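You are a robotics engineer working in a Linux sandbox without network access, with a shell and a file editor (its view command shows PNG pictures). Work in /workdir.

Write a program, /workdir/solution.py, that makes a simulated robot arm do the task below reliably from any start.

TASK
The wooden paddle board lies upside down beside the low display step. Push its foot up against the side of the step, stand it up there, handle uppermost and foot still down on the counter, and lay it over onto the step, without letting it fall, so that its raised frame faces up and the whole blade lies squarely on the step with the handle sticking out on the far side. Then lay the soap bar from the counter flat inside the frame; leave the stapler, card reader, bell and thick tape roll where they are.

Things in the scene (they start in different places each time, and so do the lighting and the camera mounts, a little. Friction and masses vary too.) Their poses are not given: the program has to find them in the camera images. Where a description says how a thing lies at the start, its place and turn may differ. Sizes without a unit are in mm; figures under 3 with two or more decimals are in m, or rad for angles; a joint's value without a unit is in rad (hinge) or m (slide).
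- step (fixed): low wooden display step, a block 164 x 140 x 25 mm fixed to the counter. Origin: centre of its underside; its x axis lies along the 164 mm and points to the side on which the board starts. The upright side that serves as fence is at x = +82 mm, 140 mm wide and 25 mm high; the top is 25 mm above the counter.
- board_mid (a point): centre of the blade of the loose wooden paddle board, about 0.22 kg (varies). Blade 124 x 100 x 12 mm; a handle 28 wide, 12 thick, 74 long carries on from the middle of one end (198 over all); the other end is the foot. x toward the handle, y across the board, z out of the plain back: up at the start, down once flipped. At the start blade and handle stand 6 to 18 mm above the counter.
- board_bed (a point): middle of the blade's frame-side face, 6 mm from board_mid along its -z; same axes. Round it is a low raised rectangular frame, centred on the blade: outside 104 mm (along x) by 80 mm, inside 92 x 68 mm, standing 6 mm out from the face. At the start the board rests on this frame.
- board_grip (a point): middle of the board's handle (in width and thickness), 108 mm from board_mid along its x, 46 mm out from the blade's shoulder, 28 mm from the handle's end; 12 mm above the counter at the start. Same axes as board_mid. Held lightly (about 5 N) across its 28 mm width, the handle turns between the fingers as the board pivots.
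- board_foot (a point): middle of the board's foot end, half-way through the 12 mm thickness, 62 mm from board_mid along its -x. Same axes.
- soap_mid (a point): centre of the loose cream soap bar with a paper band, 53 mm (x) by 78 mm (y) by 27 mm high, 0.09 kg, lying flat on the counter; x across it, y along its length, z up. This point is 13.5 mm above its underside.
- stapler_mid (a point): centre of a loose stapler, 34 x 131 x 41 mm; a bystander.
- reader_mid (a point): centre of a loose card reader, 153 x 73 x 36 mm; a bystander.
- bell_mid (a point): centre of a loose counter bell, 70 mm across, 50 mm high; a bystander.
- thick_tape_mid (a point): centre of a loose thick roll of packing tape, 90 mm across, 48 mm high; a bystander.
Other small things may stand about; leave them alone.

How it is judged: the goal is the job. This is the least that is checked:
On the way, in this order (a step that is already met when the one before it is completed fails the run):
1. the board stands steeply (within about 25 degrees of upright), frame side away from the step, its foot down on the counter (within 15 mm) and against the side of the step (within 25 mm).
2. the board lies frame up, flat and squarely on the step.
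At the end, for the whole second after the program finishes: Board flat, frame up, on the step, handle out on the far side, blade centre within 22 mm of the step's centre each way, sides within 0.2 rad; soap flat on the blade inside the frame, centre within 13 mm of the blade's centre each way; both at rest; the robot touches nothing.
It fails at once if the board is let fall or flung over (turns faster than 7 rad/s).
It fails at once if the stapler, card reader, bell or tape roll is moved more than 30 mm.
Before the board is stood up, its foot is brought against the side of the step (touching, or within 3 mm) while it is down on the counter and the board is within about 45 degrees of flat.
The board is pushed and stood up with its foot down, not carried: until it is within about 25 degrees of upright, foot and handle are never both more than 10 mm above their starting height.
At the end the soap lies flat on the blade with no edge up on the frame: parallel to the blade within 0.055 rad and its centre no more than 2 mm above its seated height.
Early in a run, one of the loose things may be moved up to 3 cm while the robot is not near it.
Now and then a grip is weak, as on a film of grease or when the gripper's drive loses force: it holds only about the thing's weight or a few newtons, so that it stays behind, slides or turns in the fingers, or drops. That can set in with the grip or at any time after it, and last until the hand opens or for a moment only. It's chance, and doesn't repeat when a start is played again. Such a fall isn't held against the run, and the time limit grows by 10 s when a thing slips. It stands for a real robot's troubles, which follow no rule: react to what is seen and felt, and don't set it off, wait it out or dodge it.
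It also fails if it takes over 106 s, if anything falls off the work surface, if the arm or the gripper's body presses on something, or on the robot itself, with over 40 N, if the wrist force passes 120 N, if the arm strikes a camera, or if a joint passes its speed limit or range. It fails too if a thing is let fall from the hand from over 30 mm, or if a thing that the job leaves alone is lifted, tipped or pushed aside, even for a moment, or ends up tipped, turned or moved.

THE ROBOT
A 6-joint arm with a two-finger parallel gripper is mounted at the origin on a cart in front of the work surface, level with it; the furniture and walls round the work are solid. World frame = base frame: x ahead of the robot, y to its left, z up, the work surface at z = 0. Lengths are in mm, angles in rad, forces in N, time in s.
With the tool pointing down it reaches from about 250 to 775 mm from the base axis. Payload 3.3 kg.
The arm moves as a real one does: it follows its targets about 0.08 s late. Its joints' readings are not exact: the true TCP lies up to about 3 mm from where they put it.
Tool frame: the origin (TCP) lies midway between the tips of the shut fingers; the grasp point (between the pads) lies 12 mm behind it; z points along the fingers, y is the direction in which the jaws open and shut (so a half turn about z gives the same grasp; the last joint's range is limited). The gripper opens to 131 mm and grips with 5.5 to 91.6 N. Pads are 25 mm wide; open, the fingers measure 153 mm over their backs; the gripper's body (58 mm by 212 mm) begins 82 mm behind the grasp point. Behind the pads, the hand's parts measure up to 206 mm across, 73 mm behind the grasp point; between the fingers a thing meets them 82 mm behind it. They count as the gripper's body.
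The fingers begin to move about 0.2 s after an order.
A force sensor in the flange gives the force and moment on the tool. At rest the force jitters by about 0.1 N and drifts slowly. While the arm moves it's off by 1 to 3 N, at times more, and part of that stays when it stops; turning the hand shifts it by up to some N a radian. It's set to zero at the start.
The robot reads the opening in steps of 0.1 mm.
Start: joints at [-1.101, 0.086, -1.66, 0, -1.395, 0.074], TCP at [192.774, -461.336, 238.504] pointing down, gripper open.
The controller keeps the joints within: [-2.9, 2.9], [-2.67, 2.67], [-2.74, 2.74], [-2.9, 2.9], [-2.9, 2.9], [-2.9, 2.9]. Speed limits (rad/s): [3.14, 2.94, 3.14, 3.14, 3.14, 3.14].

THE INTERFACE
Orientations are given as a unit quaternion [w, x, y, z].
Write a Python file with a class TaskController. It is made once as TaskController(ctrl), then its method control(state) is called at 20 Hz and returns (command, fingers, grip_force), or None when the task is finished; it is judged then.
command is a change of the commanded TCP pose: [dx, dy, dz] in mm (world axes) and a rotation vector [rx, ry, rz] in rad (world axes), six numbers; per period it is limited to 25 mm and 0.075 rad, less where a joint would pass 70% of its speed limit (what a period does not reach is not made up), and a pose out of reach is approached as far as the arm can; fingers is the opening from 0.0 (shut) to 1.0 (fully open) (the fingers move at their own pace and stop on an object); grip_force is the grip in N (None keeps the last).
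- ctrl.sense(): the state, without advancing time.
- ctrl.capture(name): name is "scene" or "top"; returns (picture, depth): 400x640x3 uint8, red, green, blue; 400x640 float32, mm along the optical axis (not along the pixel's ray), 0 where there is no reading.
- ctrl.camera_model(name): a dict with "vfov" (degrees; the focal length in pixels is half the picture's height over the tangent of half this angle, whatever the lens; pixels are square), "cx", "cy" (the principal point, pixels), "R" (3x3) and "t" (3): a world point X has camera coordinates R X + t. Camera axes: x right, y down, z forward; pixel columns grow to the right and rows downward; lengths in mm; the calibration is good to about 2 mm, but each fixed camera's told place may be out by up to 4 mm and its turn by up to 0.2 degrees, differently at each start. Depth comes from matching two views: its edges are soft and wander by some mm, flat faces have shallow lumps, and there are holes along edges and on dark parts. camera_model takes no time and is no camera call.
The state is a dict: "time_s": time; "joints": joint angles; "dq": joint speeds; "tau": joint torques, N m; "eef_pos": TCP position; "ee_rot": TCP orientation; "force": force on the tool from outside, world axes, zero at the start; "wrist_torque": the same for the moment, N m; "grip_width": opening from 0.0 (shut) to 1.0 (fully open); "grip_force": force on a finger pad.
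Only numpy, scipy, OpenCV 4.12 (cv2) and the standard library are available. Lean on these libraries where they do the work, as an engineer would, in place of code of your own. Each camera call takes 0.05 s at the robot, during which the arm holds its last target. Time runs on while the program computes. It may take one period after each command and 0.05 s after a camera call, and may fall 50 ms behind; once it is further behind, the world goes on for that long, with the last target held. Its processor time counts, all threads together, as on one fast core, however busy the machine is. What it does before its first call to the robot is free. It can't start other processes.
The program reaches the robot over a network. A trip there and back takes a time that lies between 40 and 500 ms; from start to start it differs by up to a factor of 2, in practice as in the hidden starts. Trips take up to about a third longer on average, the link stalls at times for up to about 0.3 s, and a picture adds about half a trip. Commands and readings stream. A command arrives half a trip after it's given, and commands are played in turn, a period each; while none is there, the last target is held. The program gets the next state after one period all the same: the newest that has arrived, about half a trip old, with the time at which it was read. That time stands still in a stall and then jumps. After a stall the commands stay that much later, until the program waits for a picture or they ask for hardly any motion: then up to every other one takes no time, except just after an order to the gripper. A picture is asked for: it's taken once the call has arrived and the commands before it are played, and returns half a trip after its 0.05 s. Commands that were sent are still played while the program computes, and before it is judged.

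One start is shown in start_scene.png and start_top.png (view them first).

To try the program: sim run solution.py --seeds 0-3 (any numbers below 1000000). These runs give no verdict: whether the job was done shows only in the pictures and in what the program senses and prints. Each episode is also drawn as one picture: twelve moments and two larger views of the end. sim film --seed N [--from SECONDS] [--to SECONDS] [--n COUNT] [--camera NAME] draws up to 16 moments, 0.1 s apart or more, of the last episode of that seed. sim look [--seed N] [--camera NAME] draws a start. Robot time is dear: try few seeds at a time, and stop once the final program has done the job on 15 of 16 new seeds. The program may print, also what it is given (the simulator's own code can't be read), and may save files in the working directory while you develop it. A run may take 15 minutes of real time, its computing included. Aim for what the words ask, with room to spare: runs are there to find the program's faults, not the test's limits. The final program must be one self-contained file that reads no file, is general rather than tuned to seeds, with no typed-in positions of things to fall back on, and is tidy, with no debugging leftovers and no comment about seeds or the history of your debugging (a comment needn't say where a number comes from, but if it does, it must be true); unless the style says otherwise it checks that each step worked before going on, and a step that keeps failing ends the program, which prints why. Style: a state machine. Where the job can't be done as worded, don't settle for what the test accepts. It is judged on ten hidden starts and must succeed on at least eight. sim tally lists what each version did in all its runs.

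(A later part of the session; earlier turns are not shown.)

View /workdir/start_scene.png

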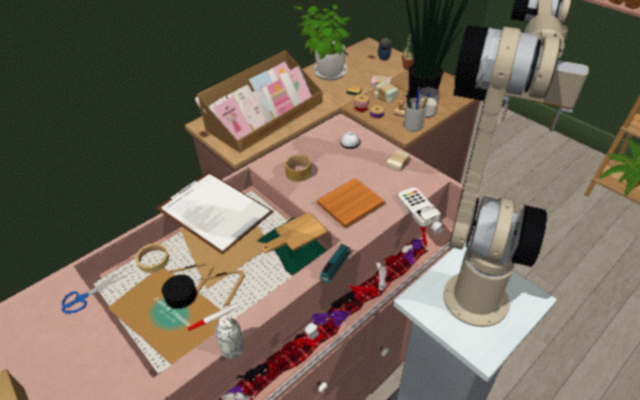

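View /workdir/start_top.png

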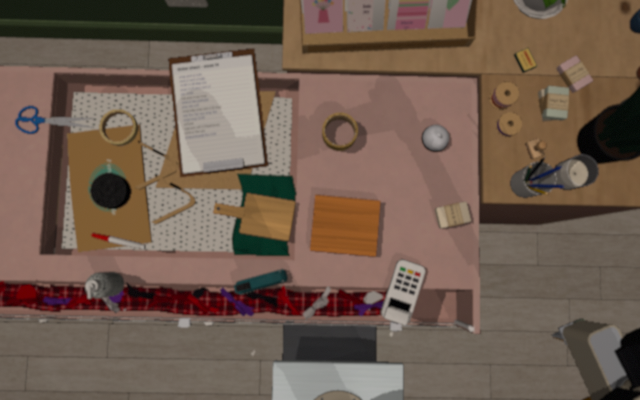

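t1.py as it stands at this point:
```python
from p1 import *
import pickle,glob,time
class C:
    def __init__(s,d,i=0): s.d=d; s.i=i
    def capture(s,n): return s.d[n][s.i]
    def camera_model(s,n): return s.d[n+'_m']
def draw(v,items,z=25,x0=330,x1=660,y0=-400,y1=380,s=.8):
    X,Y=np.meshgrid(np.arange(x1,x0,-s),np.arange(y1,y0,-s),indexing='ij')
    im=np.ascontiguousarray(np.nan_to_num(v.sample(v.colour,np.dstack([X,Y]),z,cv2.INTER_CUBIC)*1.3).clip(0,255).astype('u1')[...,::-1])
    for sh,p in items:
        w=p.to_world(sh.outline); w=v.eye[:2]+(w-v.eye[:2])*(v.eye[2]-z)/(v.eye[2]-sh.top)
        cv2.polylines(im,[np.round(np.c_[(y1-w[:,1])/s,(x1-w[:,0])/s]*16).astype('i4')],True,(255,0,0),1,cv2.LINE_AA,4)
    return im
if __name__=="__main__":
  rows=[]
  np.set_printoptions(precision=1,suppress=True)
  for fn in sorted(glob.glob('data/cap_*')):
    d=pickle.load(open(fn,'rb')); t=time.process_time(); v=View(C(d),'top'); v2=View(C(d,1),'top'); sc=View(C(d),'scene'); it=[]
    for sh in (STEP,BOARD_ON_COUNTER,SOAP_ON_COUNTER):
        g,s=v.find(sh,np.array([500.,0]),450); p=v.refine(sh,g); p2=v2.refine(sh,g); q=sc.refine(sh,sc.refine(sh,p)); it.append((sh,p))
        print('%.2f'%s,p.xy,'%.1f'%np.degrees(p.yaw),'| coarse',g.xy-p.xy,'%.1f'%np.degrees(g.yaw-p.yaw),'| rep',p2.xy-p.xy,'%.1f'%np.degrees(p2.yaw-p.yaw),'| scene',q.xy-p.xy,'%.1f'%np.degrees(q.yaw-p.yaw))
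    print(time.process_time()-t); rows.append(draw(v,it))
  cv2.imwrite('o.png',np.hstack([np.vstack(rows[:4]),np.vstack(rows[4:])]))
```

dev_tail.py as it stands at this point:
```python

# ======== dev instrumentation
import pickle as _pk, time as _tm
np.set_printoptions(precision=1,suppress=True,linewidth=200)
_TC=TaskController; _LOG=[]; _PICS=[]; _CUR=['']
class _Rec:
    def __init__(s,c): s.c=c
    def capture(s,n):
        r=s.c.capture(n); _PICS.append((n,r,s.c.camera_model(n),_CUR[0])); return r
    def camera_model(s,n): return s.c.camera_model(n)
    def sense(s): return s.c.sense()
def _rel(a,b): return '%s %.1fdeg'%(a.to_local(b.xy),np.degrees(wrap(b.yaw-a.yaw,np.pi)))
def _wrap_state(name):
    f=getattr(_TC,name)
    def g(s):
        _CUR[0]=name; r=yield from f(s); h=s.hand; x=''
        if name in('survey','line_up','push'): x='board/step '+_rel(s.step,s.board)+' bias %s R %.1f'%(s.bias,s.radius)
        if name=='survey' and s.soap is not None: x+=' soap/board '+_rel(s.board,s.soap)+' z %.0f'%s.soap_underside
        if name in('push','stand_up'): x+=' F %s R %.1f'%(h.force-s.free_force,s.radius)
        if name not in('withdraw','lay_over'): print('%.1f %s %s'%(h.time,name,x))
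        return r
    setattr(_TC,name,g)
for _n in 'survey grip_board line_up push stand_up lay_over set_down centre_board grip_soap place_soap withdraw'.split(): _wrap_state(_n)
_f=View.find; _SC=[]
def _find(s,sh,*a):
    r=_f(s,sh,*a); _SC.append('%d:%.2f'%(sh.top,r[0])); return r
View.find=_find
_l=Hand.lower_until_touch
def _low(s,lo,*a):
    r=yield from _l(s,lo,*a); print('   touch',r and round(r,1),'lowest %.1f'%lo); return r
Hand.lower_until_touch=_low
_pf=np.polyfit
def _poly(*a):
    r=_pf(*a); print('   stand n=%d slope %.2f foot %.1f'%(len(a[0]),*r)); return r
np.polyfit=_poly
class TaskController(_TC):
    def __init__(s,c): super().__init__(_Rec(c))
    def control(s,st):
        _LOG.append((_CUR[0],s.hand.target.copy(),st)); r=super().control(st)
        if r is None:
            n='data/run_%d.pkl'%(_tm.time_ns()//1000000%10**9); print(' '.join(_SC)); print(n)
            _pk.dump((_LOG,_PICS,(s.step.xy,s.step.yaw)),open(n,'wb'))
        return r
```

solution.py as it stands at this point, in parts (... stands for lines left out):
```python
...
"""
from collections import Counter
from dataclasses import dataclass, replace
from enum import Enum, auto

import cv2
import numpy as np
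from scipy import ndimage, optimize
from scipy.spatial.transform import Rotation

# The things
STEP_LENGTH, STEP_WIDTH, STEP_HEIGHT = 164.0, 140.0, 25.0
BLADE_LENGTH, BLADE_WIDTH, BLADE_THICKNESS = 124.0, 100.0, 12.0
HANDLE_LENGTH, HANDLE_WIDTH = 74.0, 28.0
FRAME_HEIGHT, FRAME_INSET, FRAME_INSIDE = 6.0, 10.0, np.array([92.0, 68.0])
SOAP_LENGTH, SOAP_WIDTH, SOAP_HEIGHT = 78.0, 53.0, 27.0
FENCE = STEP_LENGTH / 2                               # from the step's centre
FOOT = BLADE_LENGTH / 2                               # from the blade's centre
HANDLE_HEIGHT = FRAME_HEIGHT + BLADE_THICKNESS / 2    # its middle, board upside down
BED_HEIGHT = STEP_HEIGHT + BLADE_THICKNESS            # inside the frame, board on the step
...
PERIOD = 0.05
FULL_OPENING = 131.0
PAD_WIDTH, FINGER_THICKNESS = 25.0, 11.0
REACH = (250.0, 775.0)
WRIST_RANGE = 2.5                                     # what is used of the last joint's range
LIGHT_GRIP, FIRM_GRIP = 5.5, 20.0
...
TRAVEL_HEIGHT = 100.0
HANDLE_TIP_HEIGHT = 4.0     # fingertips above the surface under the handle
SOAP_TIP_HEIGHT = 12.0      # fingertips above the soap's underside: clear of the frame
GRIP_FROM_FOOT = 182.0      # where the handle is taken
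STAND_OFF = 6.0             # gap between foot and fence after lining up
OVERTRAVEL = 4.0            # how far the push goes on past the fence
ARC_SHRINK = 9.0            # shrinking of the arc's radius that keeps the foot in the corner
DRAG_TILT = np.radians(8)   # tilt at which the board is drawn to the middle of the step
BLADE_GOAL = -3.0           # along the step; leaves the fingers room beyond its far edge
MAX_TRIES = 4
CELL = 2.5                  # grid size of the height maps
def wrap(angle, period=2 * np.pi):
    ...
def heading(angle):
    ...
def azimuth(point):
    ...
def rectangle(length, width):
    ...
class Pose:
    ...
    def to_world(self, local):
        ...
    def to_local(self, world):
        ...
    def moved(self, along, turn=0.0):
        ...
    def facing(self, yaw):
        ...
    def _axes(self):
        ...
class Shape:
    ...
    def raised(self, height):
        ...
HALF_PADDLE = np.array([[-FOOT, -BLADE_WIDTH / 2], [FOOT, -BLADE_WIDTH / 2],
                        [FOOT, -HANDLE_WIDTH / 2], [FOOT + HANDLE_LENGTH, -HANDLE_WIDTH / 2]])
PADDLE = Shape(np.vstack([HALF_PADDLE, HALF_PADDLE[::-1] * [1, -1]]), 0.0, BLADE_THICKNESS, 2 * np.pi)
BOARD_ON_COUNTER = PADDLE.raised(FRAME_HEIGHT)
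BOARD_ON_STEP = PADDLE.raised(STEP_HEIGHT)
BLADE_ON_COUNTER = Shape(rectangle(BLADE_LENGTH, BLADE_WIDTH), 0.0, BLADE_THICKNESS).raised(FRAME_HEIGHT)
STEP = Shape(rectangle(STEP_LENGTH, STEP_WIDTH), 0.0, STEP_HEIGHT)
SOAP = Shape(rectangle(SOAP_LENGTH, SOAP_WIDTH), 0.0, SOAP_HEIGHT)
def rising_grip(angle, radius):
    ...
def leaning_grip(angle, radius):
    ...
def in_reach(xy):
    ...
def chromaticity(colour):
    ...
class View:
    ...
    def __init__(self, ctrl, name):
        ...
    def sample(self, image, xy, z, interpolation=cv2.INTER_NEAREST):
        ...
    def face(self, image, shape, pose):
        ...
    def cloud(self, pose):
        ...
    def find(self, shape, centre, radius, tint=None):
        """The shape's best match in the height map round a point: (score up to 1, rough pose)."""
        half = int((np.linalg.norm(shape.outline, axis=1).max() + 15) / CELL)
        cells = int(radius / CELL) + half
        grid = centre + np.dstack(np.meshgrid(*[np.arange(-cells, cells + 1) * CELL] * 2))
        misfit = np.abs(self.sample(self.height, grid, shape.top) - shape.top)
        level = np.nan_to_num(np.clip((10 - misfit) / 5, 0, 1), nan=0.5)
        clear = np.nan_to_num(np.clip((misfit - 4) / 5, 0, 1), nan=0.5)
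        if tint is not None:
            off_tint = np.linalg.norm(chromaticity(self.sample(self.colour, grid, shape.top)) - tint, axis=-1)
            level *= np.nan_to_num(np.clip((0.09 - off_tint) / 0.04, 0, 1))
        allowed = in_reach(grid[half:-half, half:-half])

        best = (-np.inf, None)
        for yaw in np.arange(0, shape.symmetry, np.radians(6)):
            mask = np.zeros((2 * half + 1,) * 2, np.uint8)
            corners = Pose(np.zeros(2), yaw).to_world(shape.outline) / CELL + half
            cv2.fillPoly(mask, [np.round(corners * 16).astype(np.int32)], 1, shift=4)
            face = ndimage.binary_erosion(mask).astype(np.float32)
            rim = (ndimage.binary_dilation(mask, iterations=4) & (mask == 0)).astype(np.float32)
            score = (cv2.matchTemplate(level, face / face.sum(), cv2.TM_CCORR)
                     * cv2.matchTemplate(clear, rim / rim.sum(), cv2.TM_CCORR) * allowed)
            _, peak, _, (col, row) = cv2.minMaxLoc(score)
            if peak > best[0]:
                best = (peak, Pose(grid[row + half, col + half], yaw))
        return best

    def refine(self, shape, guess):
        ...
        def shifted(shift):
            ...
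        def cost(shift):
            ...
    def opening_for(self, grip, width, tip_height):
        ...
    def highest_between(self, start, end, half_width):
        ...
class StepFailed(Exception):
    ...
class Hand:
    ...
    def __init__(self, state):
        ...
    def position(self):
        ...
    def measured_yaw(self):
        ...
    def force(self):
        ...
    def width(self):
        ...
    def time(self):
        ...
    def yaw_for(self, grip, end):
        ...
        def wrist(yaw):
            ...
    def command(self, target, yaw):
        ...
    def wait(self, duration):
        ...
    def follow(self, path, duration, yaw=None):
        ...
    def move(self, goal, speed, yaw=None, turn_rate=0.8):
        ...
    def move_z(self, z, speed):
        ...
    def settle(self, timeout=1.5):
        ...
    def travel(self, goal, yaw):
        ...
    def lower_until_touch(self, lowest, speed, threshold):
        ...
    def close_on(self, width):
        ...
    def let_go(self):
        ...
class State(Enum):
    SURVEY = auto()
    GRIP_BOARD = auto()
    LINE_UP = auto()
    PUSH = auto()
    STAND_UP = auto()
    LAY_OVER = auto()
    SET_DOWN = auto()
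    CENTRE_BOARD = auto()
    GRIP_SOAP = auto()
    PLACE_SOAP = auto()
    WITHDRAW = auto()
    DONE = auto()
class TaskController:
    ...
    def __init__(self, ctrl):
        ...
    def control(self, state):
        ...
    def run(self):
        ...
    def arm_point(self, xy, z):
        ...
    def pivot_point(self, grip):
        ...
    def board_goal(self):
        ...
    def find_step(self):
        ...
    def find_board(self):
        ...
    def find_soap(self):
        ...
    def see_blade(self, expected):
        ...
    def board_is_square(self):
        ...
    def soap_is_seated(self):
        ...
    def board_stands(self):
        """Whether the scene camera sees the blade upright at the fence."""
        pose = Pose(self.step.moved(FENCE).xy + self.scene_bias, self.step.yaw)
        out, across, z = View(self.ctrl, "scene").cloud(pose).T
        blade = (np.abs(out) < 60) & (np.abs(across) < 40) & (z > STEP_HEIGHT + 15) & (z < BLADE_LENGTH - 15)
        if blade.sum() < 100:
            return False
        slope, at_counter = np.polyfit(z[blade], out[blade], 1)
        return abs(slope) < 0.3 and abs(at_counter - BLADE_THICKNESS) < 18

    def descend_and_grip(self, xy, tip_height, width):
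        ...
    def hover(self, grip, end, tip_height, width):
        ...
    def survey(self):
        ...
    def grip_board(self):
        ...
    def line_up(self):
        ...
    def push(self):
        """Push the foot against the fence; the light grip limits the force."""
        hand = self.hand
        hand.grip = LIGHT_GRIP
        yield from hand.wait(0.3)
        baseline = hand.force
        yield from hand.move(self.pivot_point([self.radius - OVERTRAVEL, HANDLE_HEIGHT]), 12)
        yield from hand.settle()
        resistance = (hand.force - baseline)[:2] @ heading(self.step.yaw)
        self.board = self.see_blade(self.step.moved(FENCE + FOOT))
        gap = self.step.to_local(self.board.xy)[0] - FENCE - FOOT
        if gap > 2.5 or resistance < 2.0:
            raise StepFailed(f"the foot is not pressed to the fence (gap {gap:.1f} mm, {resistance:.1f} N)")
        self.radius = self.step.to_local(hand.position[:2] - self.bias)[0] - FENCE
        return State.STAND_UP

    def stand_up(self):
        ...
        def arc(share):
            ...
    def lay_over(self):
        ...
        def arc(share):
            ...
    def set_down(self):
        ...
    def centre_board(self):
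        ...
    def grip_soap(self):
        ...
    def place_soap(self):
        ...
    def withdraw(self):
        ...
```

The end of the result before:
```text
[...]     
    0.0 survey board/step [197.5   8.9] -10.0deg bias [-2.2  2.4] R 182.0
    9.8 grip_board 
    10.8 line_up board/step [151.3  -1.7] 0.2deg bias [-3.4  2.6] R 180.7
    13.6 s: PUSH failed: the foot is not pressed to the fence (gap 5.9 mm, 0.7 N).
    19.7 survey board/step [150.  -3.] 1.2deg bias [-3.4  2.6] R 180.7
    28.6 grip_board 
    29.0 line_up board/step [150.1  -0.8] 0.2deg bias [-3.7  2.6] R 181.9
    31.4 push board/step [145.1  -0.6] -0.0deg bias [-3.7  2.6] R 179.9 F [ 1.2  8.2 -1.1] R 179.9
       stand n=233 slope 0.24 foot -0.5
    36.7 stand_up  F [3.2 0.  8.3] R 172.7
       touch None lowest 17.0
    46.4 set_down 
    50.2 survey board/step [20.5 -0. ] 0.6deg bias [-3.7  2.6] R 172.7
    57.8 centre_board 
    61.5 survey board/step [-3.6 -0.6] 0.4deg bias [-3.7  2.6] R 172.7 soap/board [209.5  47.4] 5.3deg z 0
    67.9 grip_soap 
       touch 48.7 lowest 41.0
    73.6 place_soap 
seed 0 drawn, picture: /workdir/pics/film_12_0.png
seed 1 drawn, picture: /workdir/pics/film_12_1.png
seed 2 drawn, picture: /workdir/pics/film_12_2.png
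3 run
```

```bash
cd /workdir; cat > l2.py <<'E'
import sys,pickle
from solution import *
import t1
np.set_printoptions(precision=1,suppress=True,linewidth=200)
class C:
    def __init__(s,p): s.p=p
    def capture(s,n): return s.p[1]
    def camera_model(s,n): return s.p[2]
def load(n):
    log,pics,st=pickle.load(open(n,'rb')); return log,pics,Pose(*st)
def trace(log,step,tags,k=4,t0=0,t1=999):
  for i,(tag,p,st) in enumerate(log):
    if i%k==0 and tag in tags and t0<st['time_s']<t1: print(tag,'%.2f'%st['time_s'],np.r_[step.to_local(p[:2]),p[2]],np.r_[step.to_local(st['eef_pos'][:2]),st['eef_pos'][2]],'F',np.r_[Pose(np.zeros(2),step.yaw).to_local(st['force'][:2]),st['force'][2]],'w %.1f %.1f'%(st['grip_width']*131,st['grip_force']))
E
cat > a.py <<'E'
from l2 import *
log,pics,step=load('data/run_218096630.pkl'); print([(p[0],p[3]) for p in pics])
ims=[]
for i in (0,3,4,5):
    v=View(C(pics[i]),'top'); b=v.refine(BLADE_ON_COUNTER,v.find(BLADE_ON_COUNTER,step.moved(170).xy,60)[1]); print(step.to_local(b.xy))
    ims.append(t1.draw(v,[(STEP,step),(BLADE_ON_COUNTER,b)],20,430,620,-100,280,.4)); ims.append(t1.draw(v,[],20,430,620,-100,280,.4))
cv2.imwrite('o.png',np.vstack([np.hstack(ims[i:i+2]) for i in (0,2,4,6)]))
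log,pics,step=load('data/run_218155879.pkl'); print([(p[0],p[3]) for p in pics])
trace(log,step,('push','stand_up'),t1=19)
ims=[]
for p in [p for p in pics if p[3]=='stand_up'][:2]:
    v=View(C(p),'scene'); o,a,z=v.cloud(step.moved(82)).T; im=np.zeros((600,600,3),'u1'); k=(abs(a)<40)&(abs(o)<100)&(z>-10)&(z<190)
    for x,y in zip(o[k],z[k]): cv2.circle(im,(int(300+3*x),int(570-3*y)),1,(255,255,255))
    cv2.line(im,(300,0),(300,600),(0,0,255))
    ims+= [im,cv2.resize(p[1][0][130:280,240:390,::-1],None,fx=4,fy=4,interpolation=2),cv2.resize(cv2.applyColorMap(np.nan_to_num(v.height[130:280,240:390]*1.5+20).clip(0,255).astype('u1'),20),None,fx=4,fy=4,interpolation=0)]
cv2.imwrite('o2.png',np.vstack([np.hstack(ims[:3]),np.hstack(ims[3:])]))
E
python3 a.py; sim film --seed 2 --from 37 --to 48 --n 12
```

View /workdir/o.png

View /workdir/o2.png

```text
[('top', 'survey'), ('scene', 'survey'), ('top', 'grip_board'), ('top', 'line_up'), ('top', 'push'), ('top', 'survey'), ('top', 'grip_board'), ('top', 'line_up'), ('top', 'push'), ('top', 'survey'), ('top', 'grip_board'), ('top', 'line_up'), ('top', 'push'), ('top', 'survey'), ('top', 'grip_board'), ('top', 'line_up'), ('top', 'push'), ('top', 'survey')]
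[207.2  16.5]
[151.8  -0.6]
[147.   -0.4]
[146.9  -0.5]
[('top', 'survey'), ('scene', 'survey'), ('top', 'grip_board'), ('top', 'line_up'), ('top', 'push'), ('scene', 'stand_up'), ('top', 'survey'), ('top', 'grip_board'), ('top', 'line_up'), ('top', 'push'), ('scene', 'stand_up'), ('top', 'survey'), ('top', 'grip_board'), ('top', 'line_up'), ('top', 'push'), ('scene', 'stand_up'), ('top', 'survey'), ('top', 'grip_board'), ('top', 'line_up'), ('top', 'push'), ('scene', 'stand_up'), ('top', 'survey')]
push 10.66 [269.5  -1.3   4. ] [268.9  -1.5   4.4] F [ 0.7  1.  -0.8] w 27.9 19.9
push 10.86 [269.5  -1.3   4. ] [268.9  -1.5   4.4] F [ 0.6  0.8 -0.9] w 28.1 5.5
push 11.06 [268.8  -1.3   4. ] [268.9  -1.5   4.4] F [ 0.4  1.1 -1. ] w 28.1 5.5
push 11.26 [266.2  -1.    4. ] [269.   -1.5   4.4] F [ 0.6  0.9 -0.8] w 28.1 5.5
push 11.46 [262.7  -0.6   4. ] [268.5  -0.8   4.4] F [ 1.1  0.6 -0.8] w 28.1 5.5
push 11.66 [259.7  -0.3   4. ] [264.9  -0.5   4.5] F [ 0.5  0.8 -1. ] w 28.1 5.5
push 11.86 [258.6  -0.1   4. ] [261.2  -0.5   4.5] F [ 7.6  0.5 -0.8] w 28.1 5.5
push 12.06 [258.6  -0.1   4. ] [260.2  -1.2   5.1] F [ 8.3 -0.1 -1. ] w 28.1 5.5
stand_up 12.88 [260.   -0.1   4.1] [260.   -1.2   5.1] F [ 8.8 -0.1 -1.1] w 28.2 5.5
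stand_up 13.07 [260.1  -0.1   6.5] [260.   -1.2   5.1] F [ 8.8  0.1 -1. ] w 28.2 5.5
stand_up 13.28 [260.1  -0.1  12. ] [260.   -1.2   5.2] F [ 7.8  0.2 -1.3] w 28.1 5.5
stand_up 13.47 [259.7  -0.1  20.4] [260.   -1.2   8.1] F [ 5.9  0.8 -1.3] w 28.1 5.5
stand_up 13.68 [258.5  -0.1  31.4] [259.4  -0.1  14.3] F [ 5.7 -0.4 -1.5] w 28.1 5.5
stand_up 13.88 [255.8  -0.1  44.7] [258.6   1.1  24.3] F [ 2.4 -0.1 -1.4] w 28.1 5.5
stand_up 14.07 [251.3  -0.1  59.5] [256.5   0.5  37.9] F [ 0.5  0.7 -1.5] w 27.9 5.5
stand_up 14.28 [244.3  -0.1  75.2] [253.1  -0.   52.7] F [ 0.1  1.3 -0.9] w 27.9 5.5
stand_up 14.47 [234.8  -0.1  91.2] [247.6  -0.3  68.4] F [ 2.1  1.3 -1.6] w 27.9 5.5
stand_up 14.68 [222.6  -0.1 107.6] [239.5  -0.5  84.5] F [ 2.6 -0.3 -0.6] w 28.1 5.5
stand_up 14.88 [208.2  -0.1 122.4] [228.6  -0.6 101. ] F [ 3.1 -0.   1.2] w 28.1 5.5
stand_up 15.07 [192.   -0.1 135.1] [215.2  -0.7 116.8] F [ 4.8 -0.3  2.9] w 28.1 5.5
stand_up 15.28 [174.8  -0.1 145.2] [199.8  -1.  131. ] F [5.5 1.3 2.7] w 28.1 5.5
stand_up 15.47 [157.5  -0.1 152.7] [183.2  -2.  143.3] F [3.7 1.8 4.8] w 28.1 5.5
stand_up 15.68 [140.8  -0.1 157.7] [165.7  -1.7 151.8] F [5.  2.2 5.8] w 28.1 5.5
stand_up 15.88 [125.5  -0.1 160.6] [148.4  -1.8 158.1] F [3.3 2.  6.6] w 27.9 5.5
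stand_up 16.07 [112.3  -0.1 161.9] [132.2  -1.7 162. ] F [2.4 2.2 6.4] w 27.9 5.5
stand_up 16.28 [101.6  -0.1 162.2] [117.3  -1.7 164.1] F [2.7 1.5 7.2] w 27.9 5.5
stand_up 16.48 [ 93.8  -0.1 162. ] [105.7  -1.7 164.8] F [1.9 2.1 7.2] w 27.9 5.5
stand_up 16.68 [ 89.1  -0.1 161.7] [ 96.4  -1.5 164.8] F [1.1 1.4 8.1] w 27.9 5.5
stand_up 16.88 [ 87.5  -0.1 161.6] [ 90.   -1.2 164.6] F [1.  0.2 7.6] w 27.9 5.5
stand_up 17.07 [ 87.5  -0.1 161.6] [ 86.7  -1.1 164.4] F [ 0.5 -0.4  7.6] w 27.9 5.5
stand_up 17.27 [ 87.5  -0.1 161.6] [ 86.3  -1.1 164.4] F [ 1.2 -0.2  8.4] w 27.9 5.5
stand_up 17.93 [ 87.5  -0.1 161.6] [ 86.3  -1.1 164.4] F [ 1.  -0.3  8.2] w 27.9 5.5
stand_up 18.12 [ 87.6  -0.1 161.6] [ 86.3  -1.1 164.4] F [ 1.  -0.5  8.2] w 27.9 5.5
stand_up 18.32 [ 89.9  -0.1 161.8] [ 86.3  -1.1 164.4] F [ 1.1 -0.3  8.3] w 27.9 5.5
stand_up 18.52 [ 95.5  -0.1 162.1] [ 86.3  -1.1 164.4] F [ 1.2 -0.3  8.5] w 27.9 5.5
stand_up 18.73 [104.1  -0.1 162.2] [ 88.2  -0.8 164.4] F [-1.3 -0.5  2.2] w 27.9 5.5
stand_up 18.93 [115.4  -0.1 161.7] [ 97.1   0.4 164.2] F [-0.7 -0.2  0. ] w 27.9 5.5
picture: /workdir/pics/part_0_2.png
```

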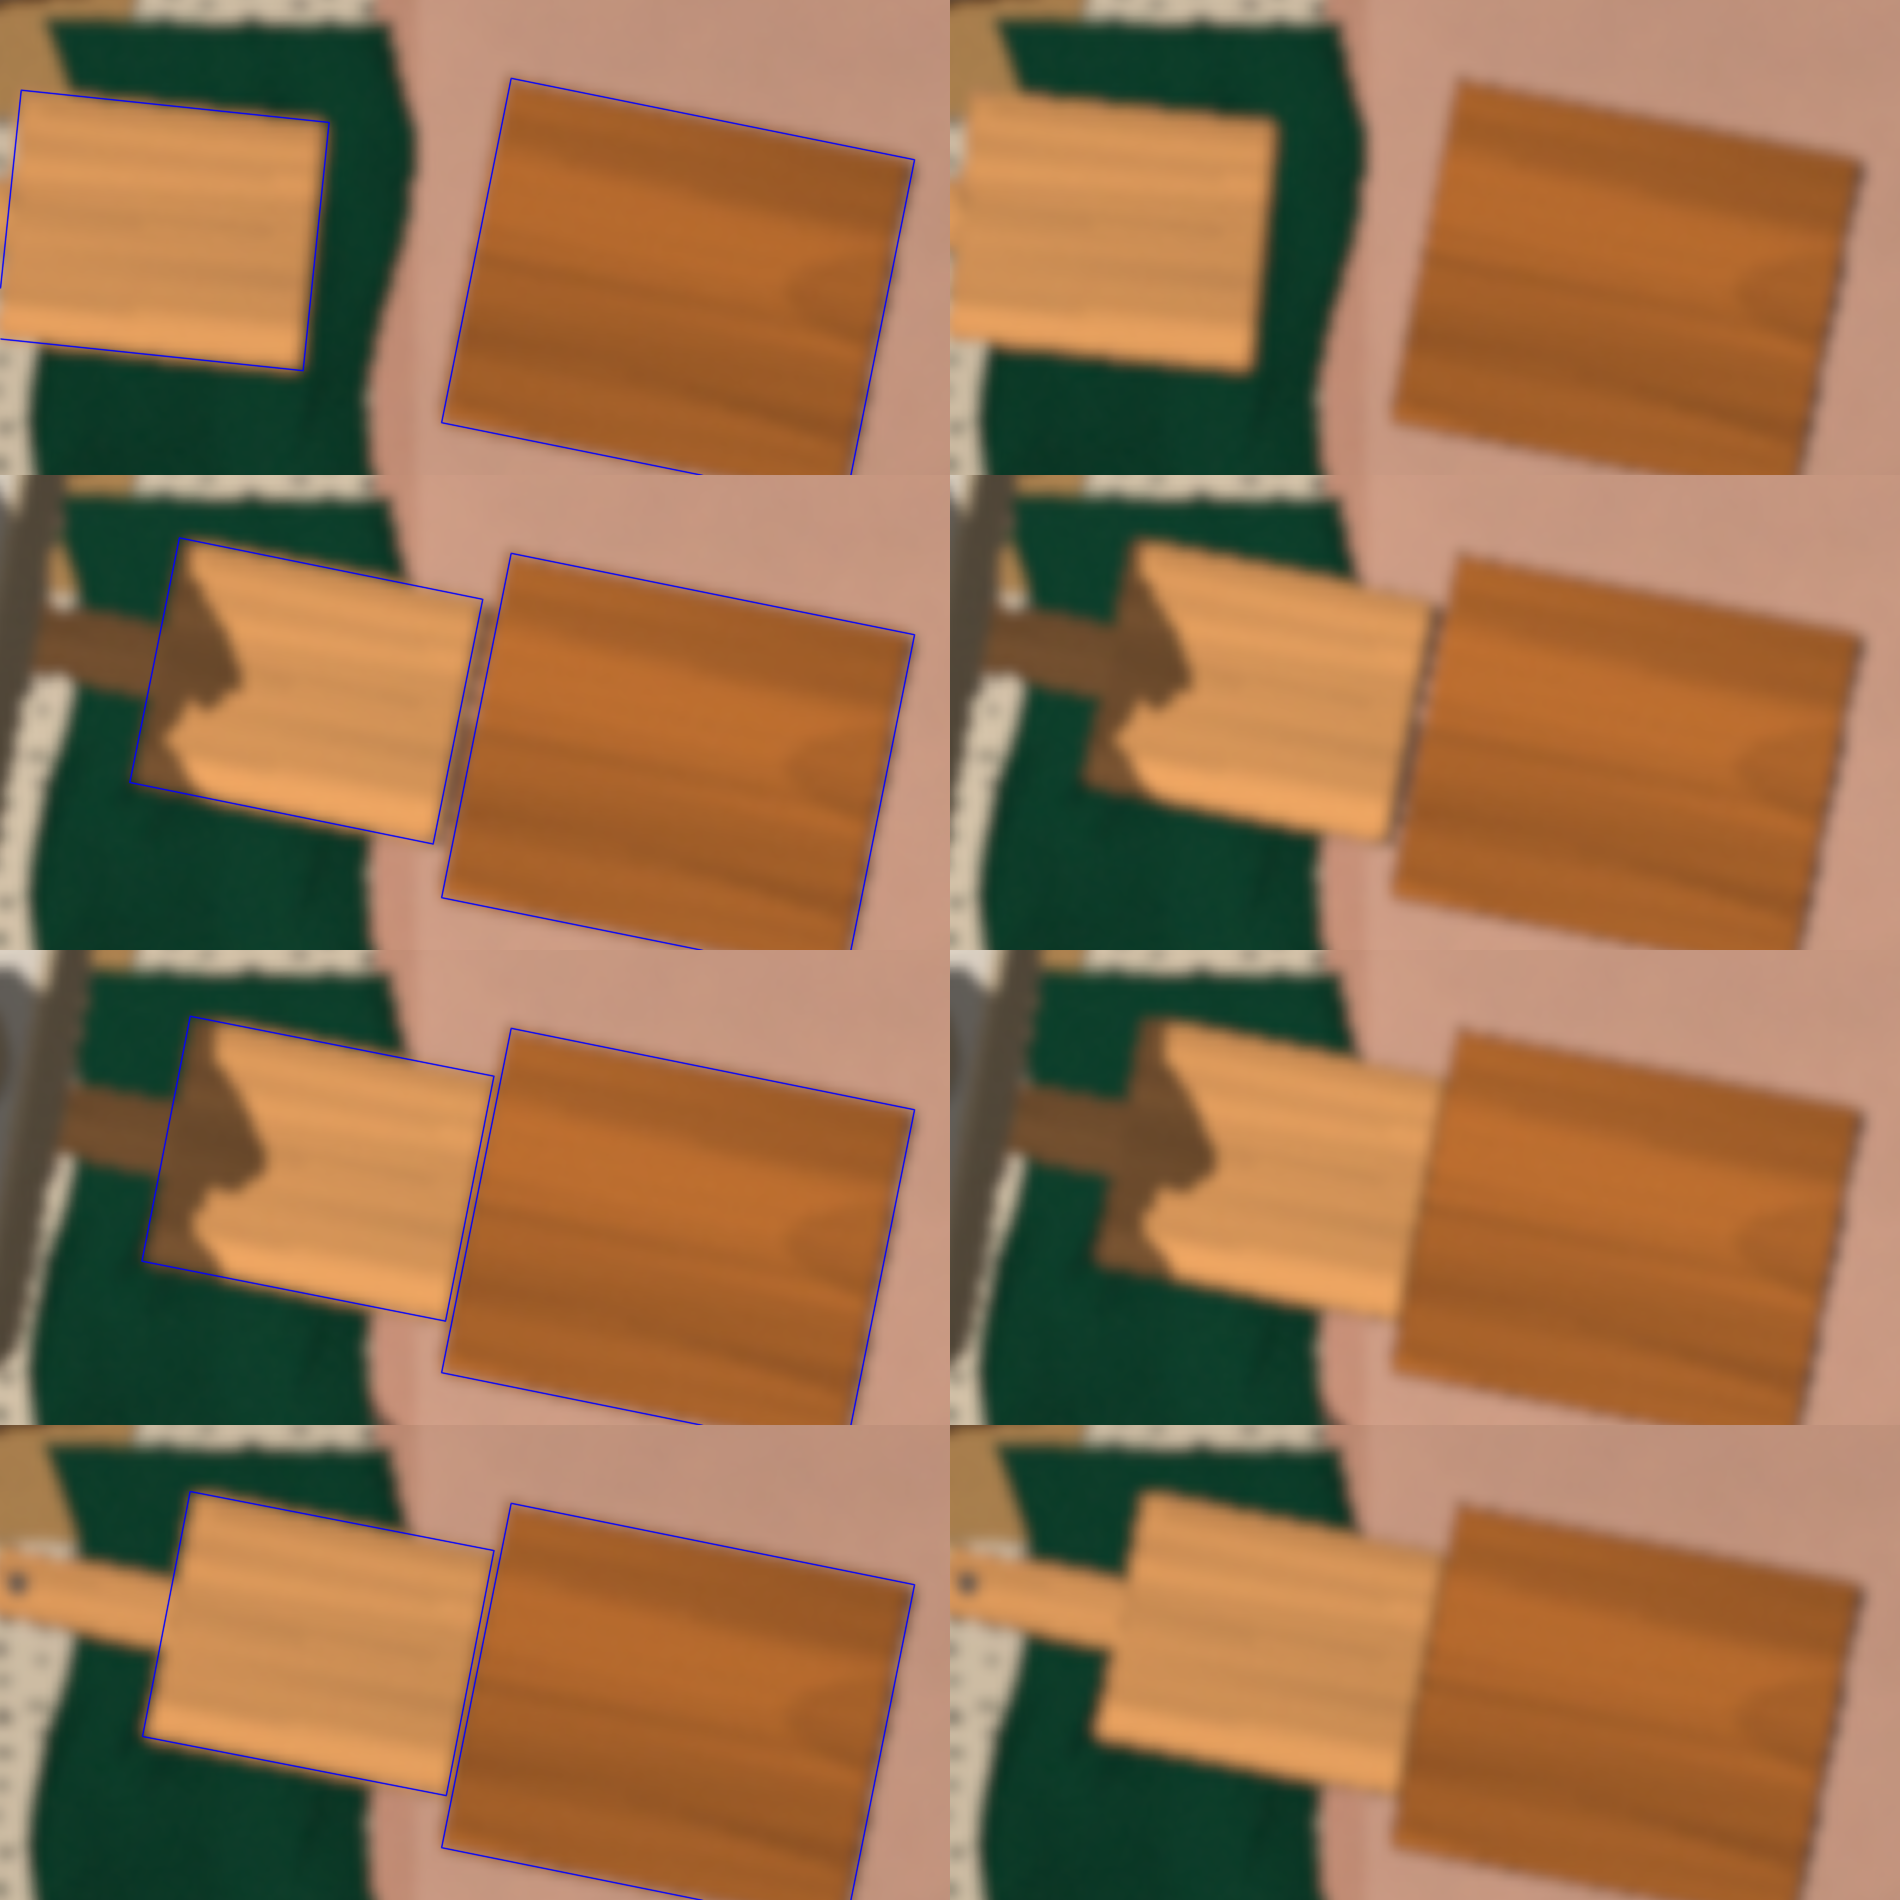

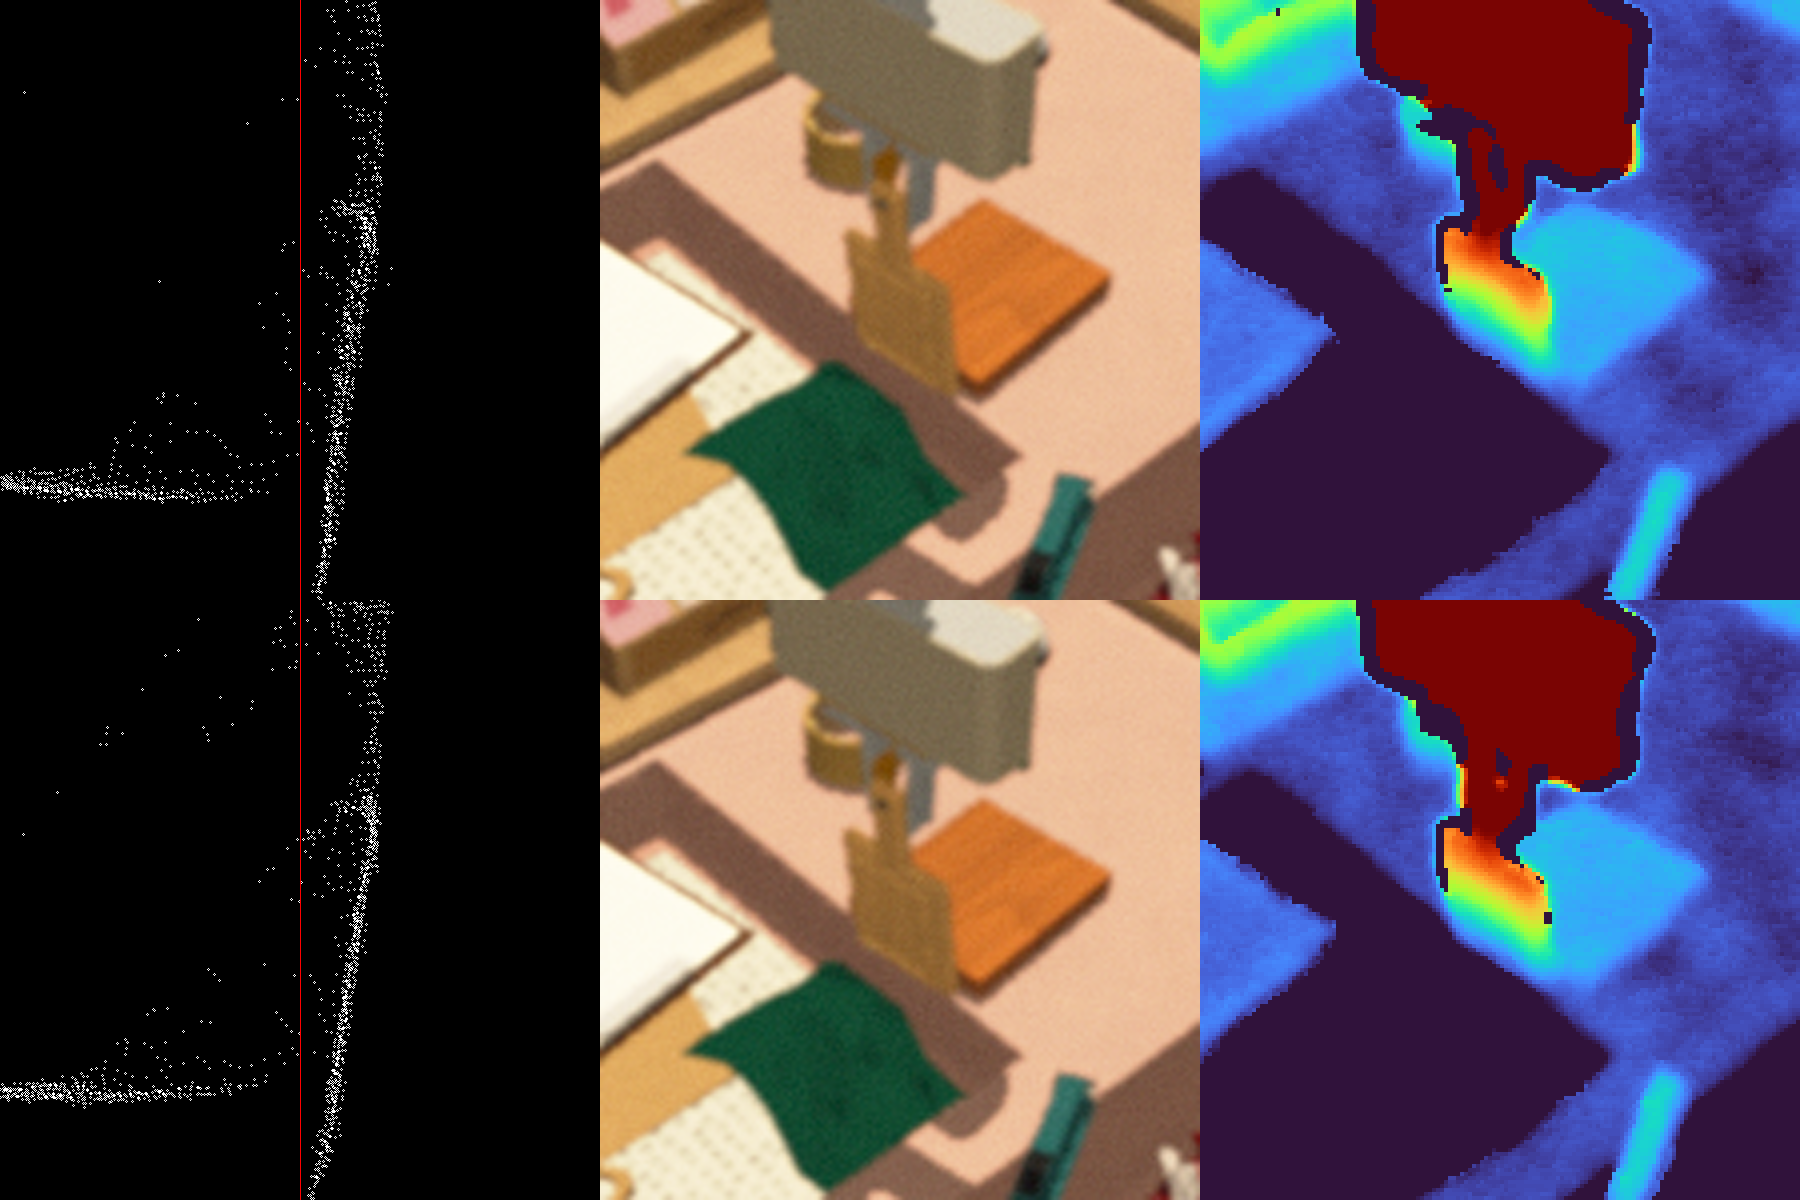

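View /workdir/pics/part_0_2.png

View /workdir/pics/film_12_2.png

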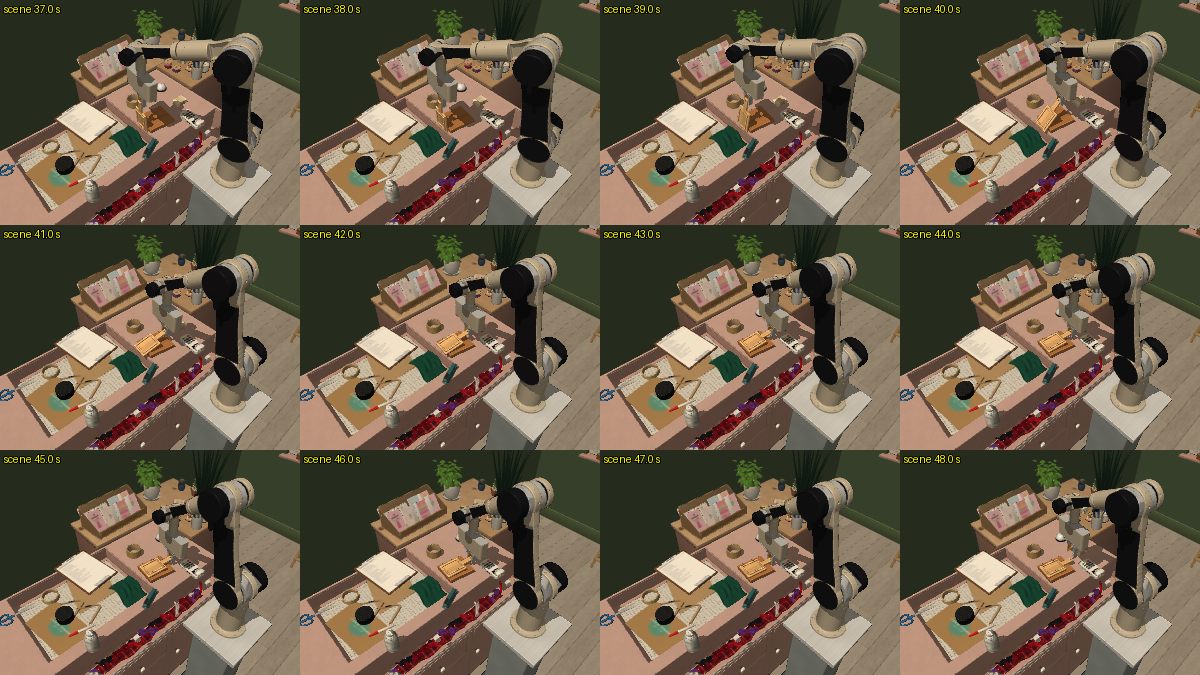

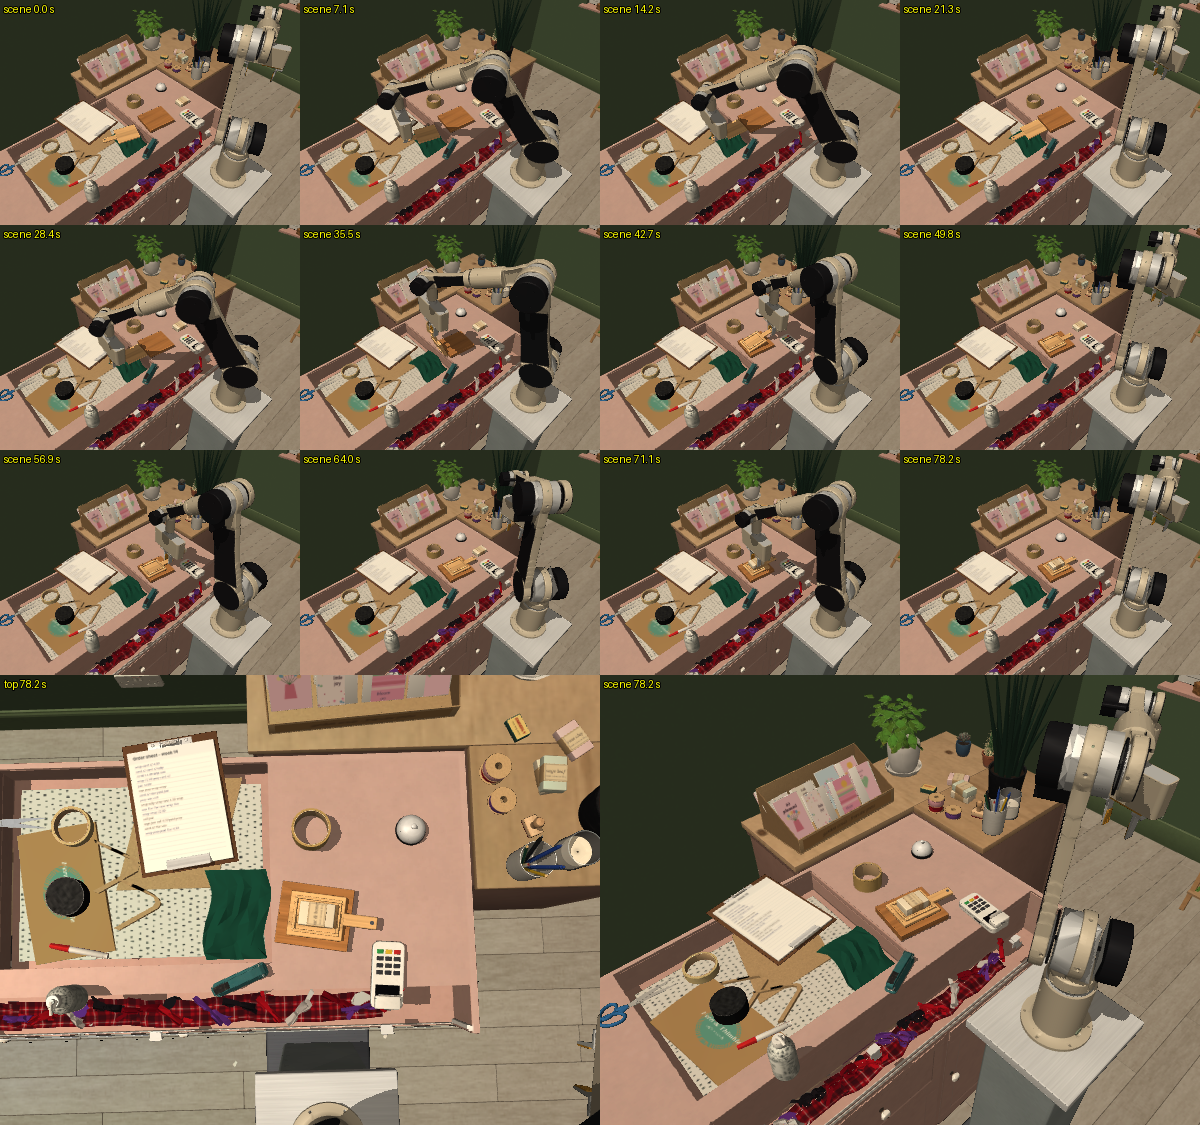

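```bash
cd /workdir; python3 - <<'E'
s=open('solution.py').read()
def R(a,b):
    global s
    assert s.count(a)==1,a; s=s.replace(a,b)
R("""            level *= np.nan_to_num(np.clip((0.09 - off_tint) / 0.04, 0, 1))
""","""            level *= np.nan_to_num(np.clip((0.09 - off_tint) / 0.04, 0, 1))
        level, clear = level.astype(np.float32), clear.astype(np.float32)
""")
R("""        blade = (np.abs(out) < 60) & (np.abs(across) < 40) & (z > STEP_HEIGHT + 15) & (z < BLADE_LENGTH - 15)
        if blade.sum() < 100:
            return False
        slope, at_counter = np.polyfit(z[blade], out[blade], 1)
        return abs(slope) < 0.3 and abs(at_counter - BLADE_THICKNESS) < 18
""","""        blade = (np.abs(out - BLADE_THICKNESS) < 35) & (np.abs(across) < 35) & (np.abs(z - FOOT) < 50)
        if blade.sum() < 100:
            return False
        slope, at_counter = stats.siegelslopes(out[blade], z[blade])
        return abs(slope) < 0.33 and abs(at_counter - BLADE_THICKNESS) < 18
""")
R("import ndimage, optimize","import ndimage, optimize, stats")
R("gap > 2.5 or resistance < 2.0","gap > 4.5 or resistance < 3.0")
open('solution.py','w').write(s)
s=open('dev_tail.py').read()
R("_pf=np.polyfit","_pf=stats.siegelslopes"); R("np.polyfit=_poly","stats.siegelslopes=_poly")
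R("r=super().control(st)\n","r=None\n        try: r=super().control(st)\n        except Exception:\n            import traceback; print(traceback.format_exc())\n")
open('dev_tail.py','w').write(s)
E
cat solution.py dev_tail.py > dev.py; sim run dev.py --seeds 0-2
```

```text
seed 0: ran (74.58 s, 4.82 s of it while the program computed)
  peaks (forces smoothed over 0.04 s; joint_speed as a share of its limit): {'wrist_N': 26.67, 'joint_speed': 0.43}
  printed:
    0.0 survey board/step [207.2  16.7] 5.6deg bias [-3.6  0.6] R 182.0
    8.7 grip_board 
    10.0 line_up board/step [151.7  -0.8] -0.1deg bias [-4.7  0.8] R 180.3
    12.2 s: PUSH failed: the foot is not pressed to the fence (gap 2.5 mm, 0.0 N).
    17.5 survey board/step [151.1  -0.9] 1.0deg bias [-4.7  0.8] R 180.3
    25.3 grip_board 
    25.8 line_up board/step [149.8   0.2] 0.1deg bias [-4.3  0.7] R 182.2
    28.0 push board/step [146.9  -1.6] 0.7deg bias [-4.3  0.7] R 180.2 F [ 2.4  8.3 -1.4] R 180.2
       stand n=307 slope 0.13 foot 9.8
    33.1 stand_up  F [3.1 0.3 9. ] R 172.8
       touch None lowest 17.0
    42.5 set_down 
    46.1 survey board/step [20.2  1.1] 0.5deg bias [-4.3  0.7] R 172.8
    53.0 centre_board 
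    56.4 survey board/step [-6.4  0. ] -0.0deg bias [-4.3  0.7] R 172.8 soap/board [259.2 102.5] -14.6deg z 0
    62.2 grip_soap 
       touch 48.6 lowest 41.0
    68.2 place_soap 
    71.9 survey board/step [-6.5 -0. ] -0.0deg bias [-4.3  0.7] R 172.8 soap/board [-1.1  1.2] 0.3deg z 37
    71.9 s: the board lies on the step with the soap in its frame.
    25:0.95 18:0.82 18:0.82 37:0.13 18:0.85 18:0.72 18:0.68 18:0.71 37:0.13 18:0.74 18:0.70 18:0.74 18:0.33 37:0.86 18:0.34 37:0.86 27:0.88 18:0.27 37:0.48 27:0.36 34:0.24 41:0.13 48:0.17 55:0.48 62:0.95 70:0.52
    data/run_218403036.pkl
seed 1: ran (60.12 s, 4.46 s of it while the program computed)
  peaks (forces smoothed over 0.04 s; joint_speed as a share of its limit): {'wrist_N': 24.92, 'joint_speed': 0.43}
  printed:
    0.0 survey board/step [196.2  14.8] 0.8deg bias [ 1.4 -0.4] R 182.0
    8.7 grip_board 
    9.8 line_up board/step [150.8  -1.2] -0.1deg bias [ 0.  -0.5] R 181.2
    11.9 push board/step [144.   -0.9] 0.2deg bias [ 0.  -0.5] R 178.6 F [ 0.1  8.5 -1.4] R 178.6
       stand n=313 slope 0.19 foot 6.5
    17.3 stand_up  F [1.7 1.2 8.2] R 172.4
       touch None lowest 17.0
    26.6 set_down 
    30.5 survey board/step [20.6  0.4] 0.6deg bias [ 0.  -0.5] R 172.4
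    37.5 centre_board 
    41.3 survey board/step [-4.6 -0.4] 0.3deg bias [ 0.  -0.5] R 172.4 soap/board [328.7 -26.8] 38.4deg z 0
    47.1 grip_soap 
       touch 48.7 lowest 41.0
    53.3 place_soap 
    57.0 survey board/step [-4.7 -0.4] 0.3deg bias [ 0.  -0.5] R 172.4 soap/board [0.4 1.7] 0.9deg z 37
    57.0 s: the board lies on the step with the soap in its frame.
    25:0.92 18:0.81 18:0.82 37:0.05 18:0.82 18:0.83 18:0.78 18:0.46 37:0.85 18:0.46 37:0.87 27:0.81 18:0.50 37:0.54 27:0.54 34:0.26 41:0.26 48:0.26 55:0.62 62:0.83 70:0.43
    data/run_218359360.pkl
seed 2: ran (62.47 s, 3.78 s of it while the program computed)
  peaks (forces smoothed over 0.04 s; joint_speed as a share of its limit): {'wrist_N': 27.66, 'joint_speed': 0.45}
  printed:
    0.0 survey board/step [197.5   8.9] -10.0deg bias [-2.2  2.4] R 182.0
    9.5 grip_board 
    10.6 line_up board/step [152.2  -2.9] 0.7deg bias [-3.5  2.6] R 179.8
    13.1 push board/step [145.   -2.8] 0.4deg bias [-3.5  2.6] R 177.6 F [ 2.7  8.4 -0.8] R 177.6
       stand n=287 slope 0.08 foot 18.0
    18.5 stand_up  F [2.9 1.3 8.5] R 170.2
       touch None lowest 17.0
    28.3 set_down 
    32.1 survey board/step [20.5 -0.2] 0.6deg bias [-3.5  2.6] R 170.2
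    39.9 centre_board 
    43.5 survey board/step [-3.4 -0.8] 0.7deg bias [-3.5  2.6] R 170.2 soap/board [210.1  46.2] 5.1deg z 0
    49.8 grip_soap 
       touch 48.7 lowest 41.0
    55.6 place_soap 
    59.5 survey board/step [-3.4 -0.7] 0.6deg bias [-3.5  2.6] R 170.2 soap/board [-0.5 -0.6] 0.8deg z 37
    59.5 s: the board lies on the step with the soap in its frame.
    25:0.93 18:0.84 18:0.83 37:0.10 18:0.85 18:0.71 18:0.76 18:0.41 37:0.87 18:0.45 37:0.79 27:0.91 18:0.44 37:0.51 27:0.32 34:0.22 41:0.12 48:0.20 55:0.35 62:0.89 70:0.64
    data/run_218362261.pkl
seed 0 drawn, picture: /workdir/pics/film_15_0.png
seed 1 drawn, picture: /workdir/pics/film_15_1.png
seed 2 drawn, picture: /workdir/pics/film_15_2.png
3 run
```

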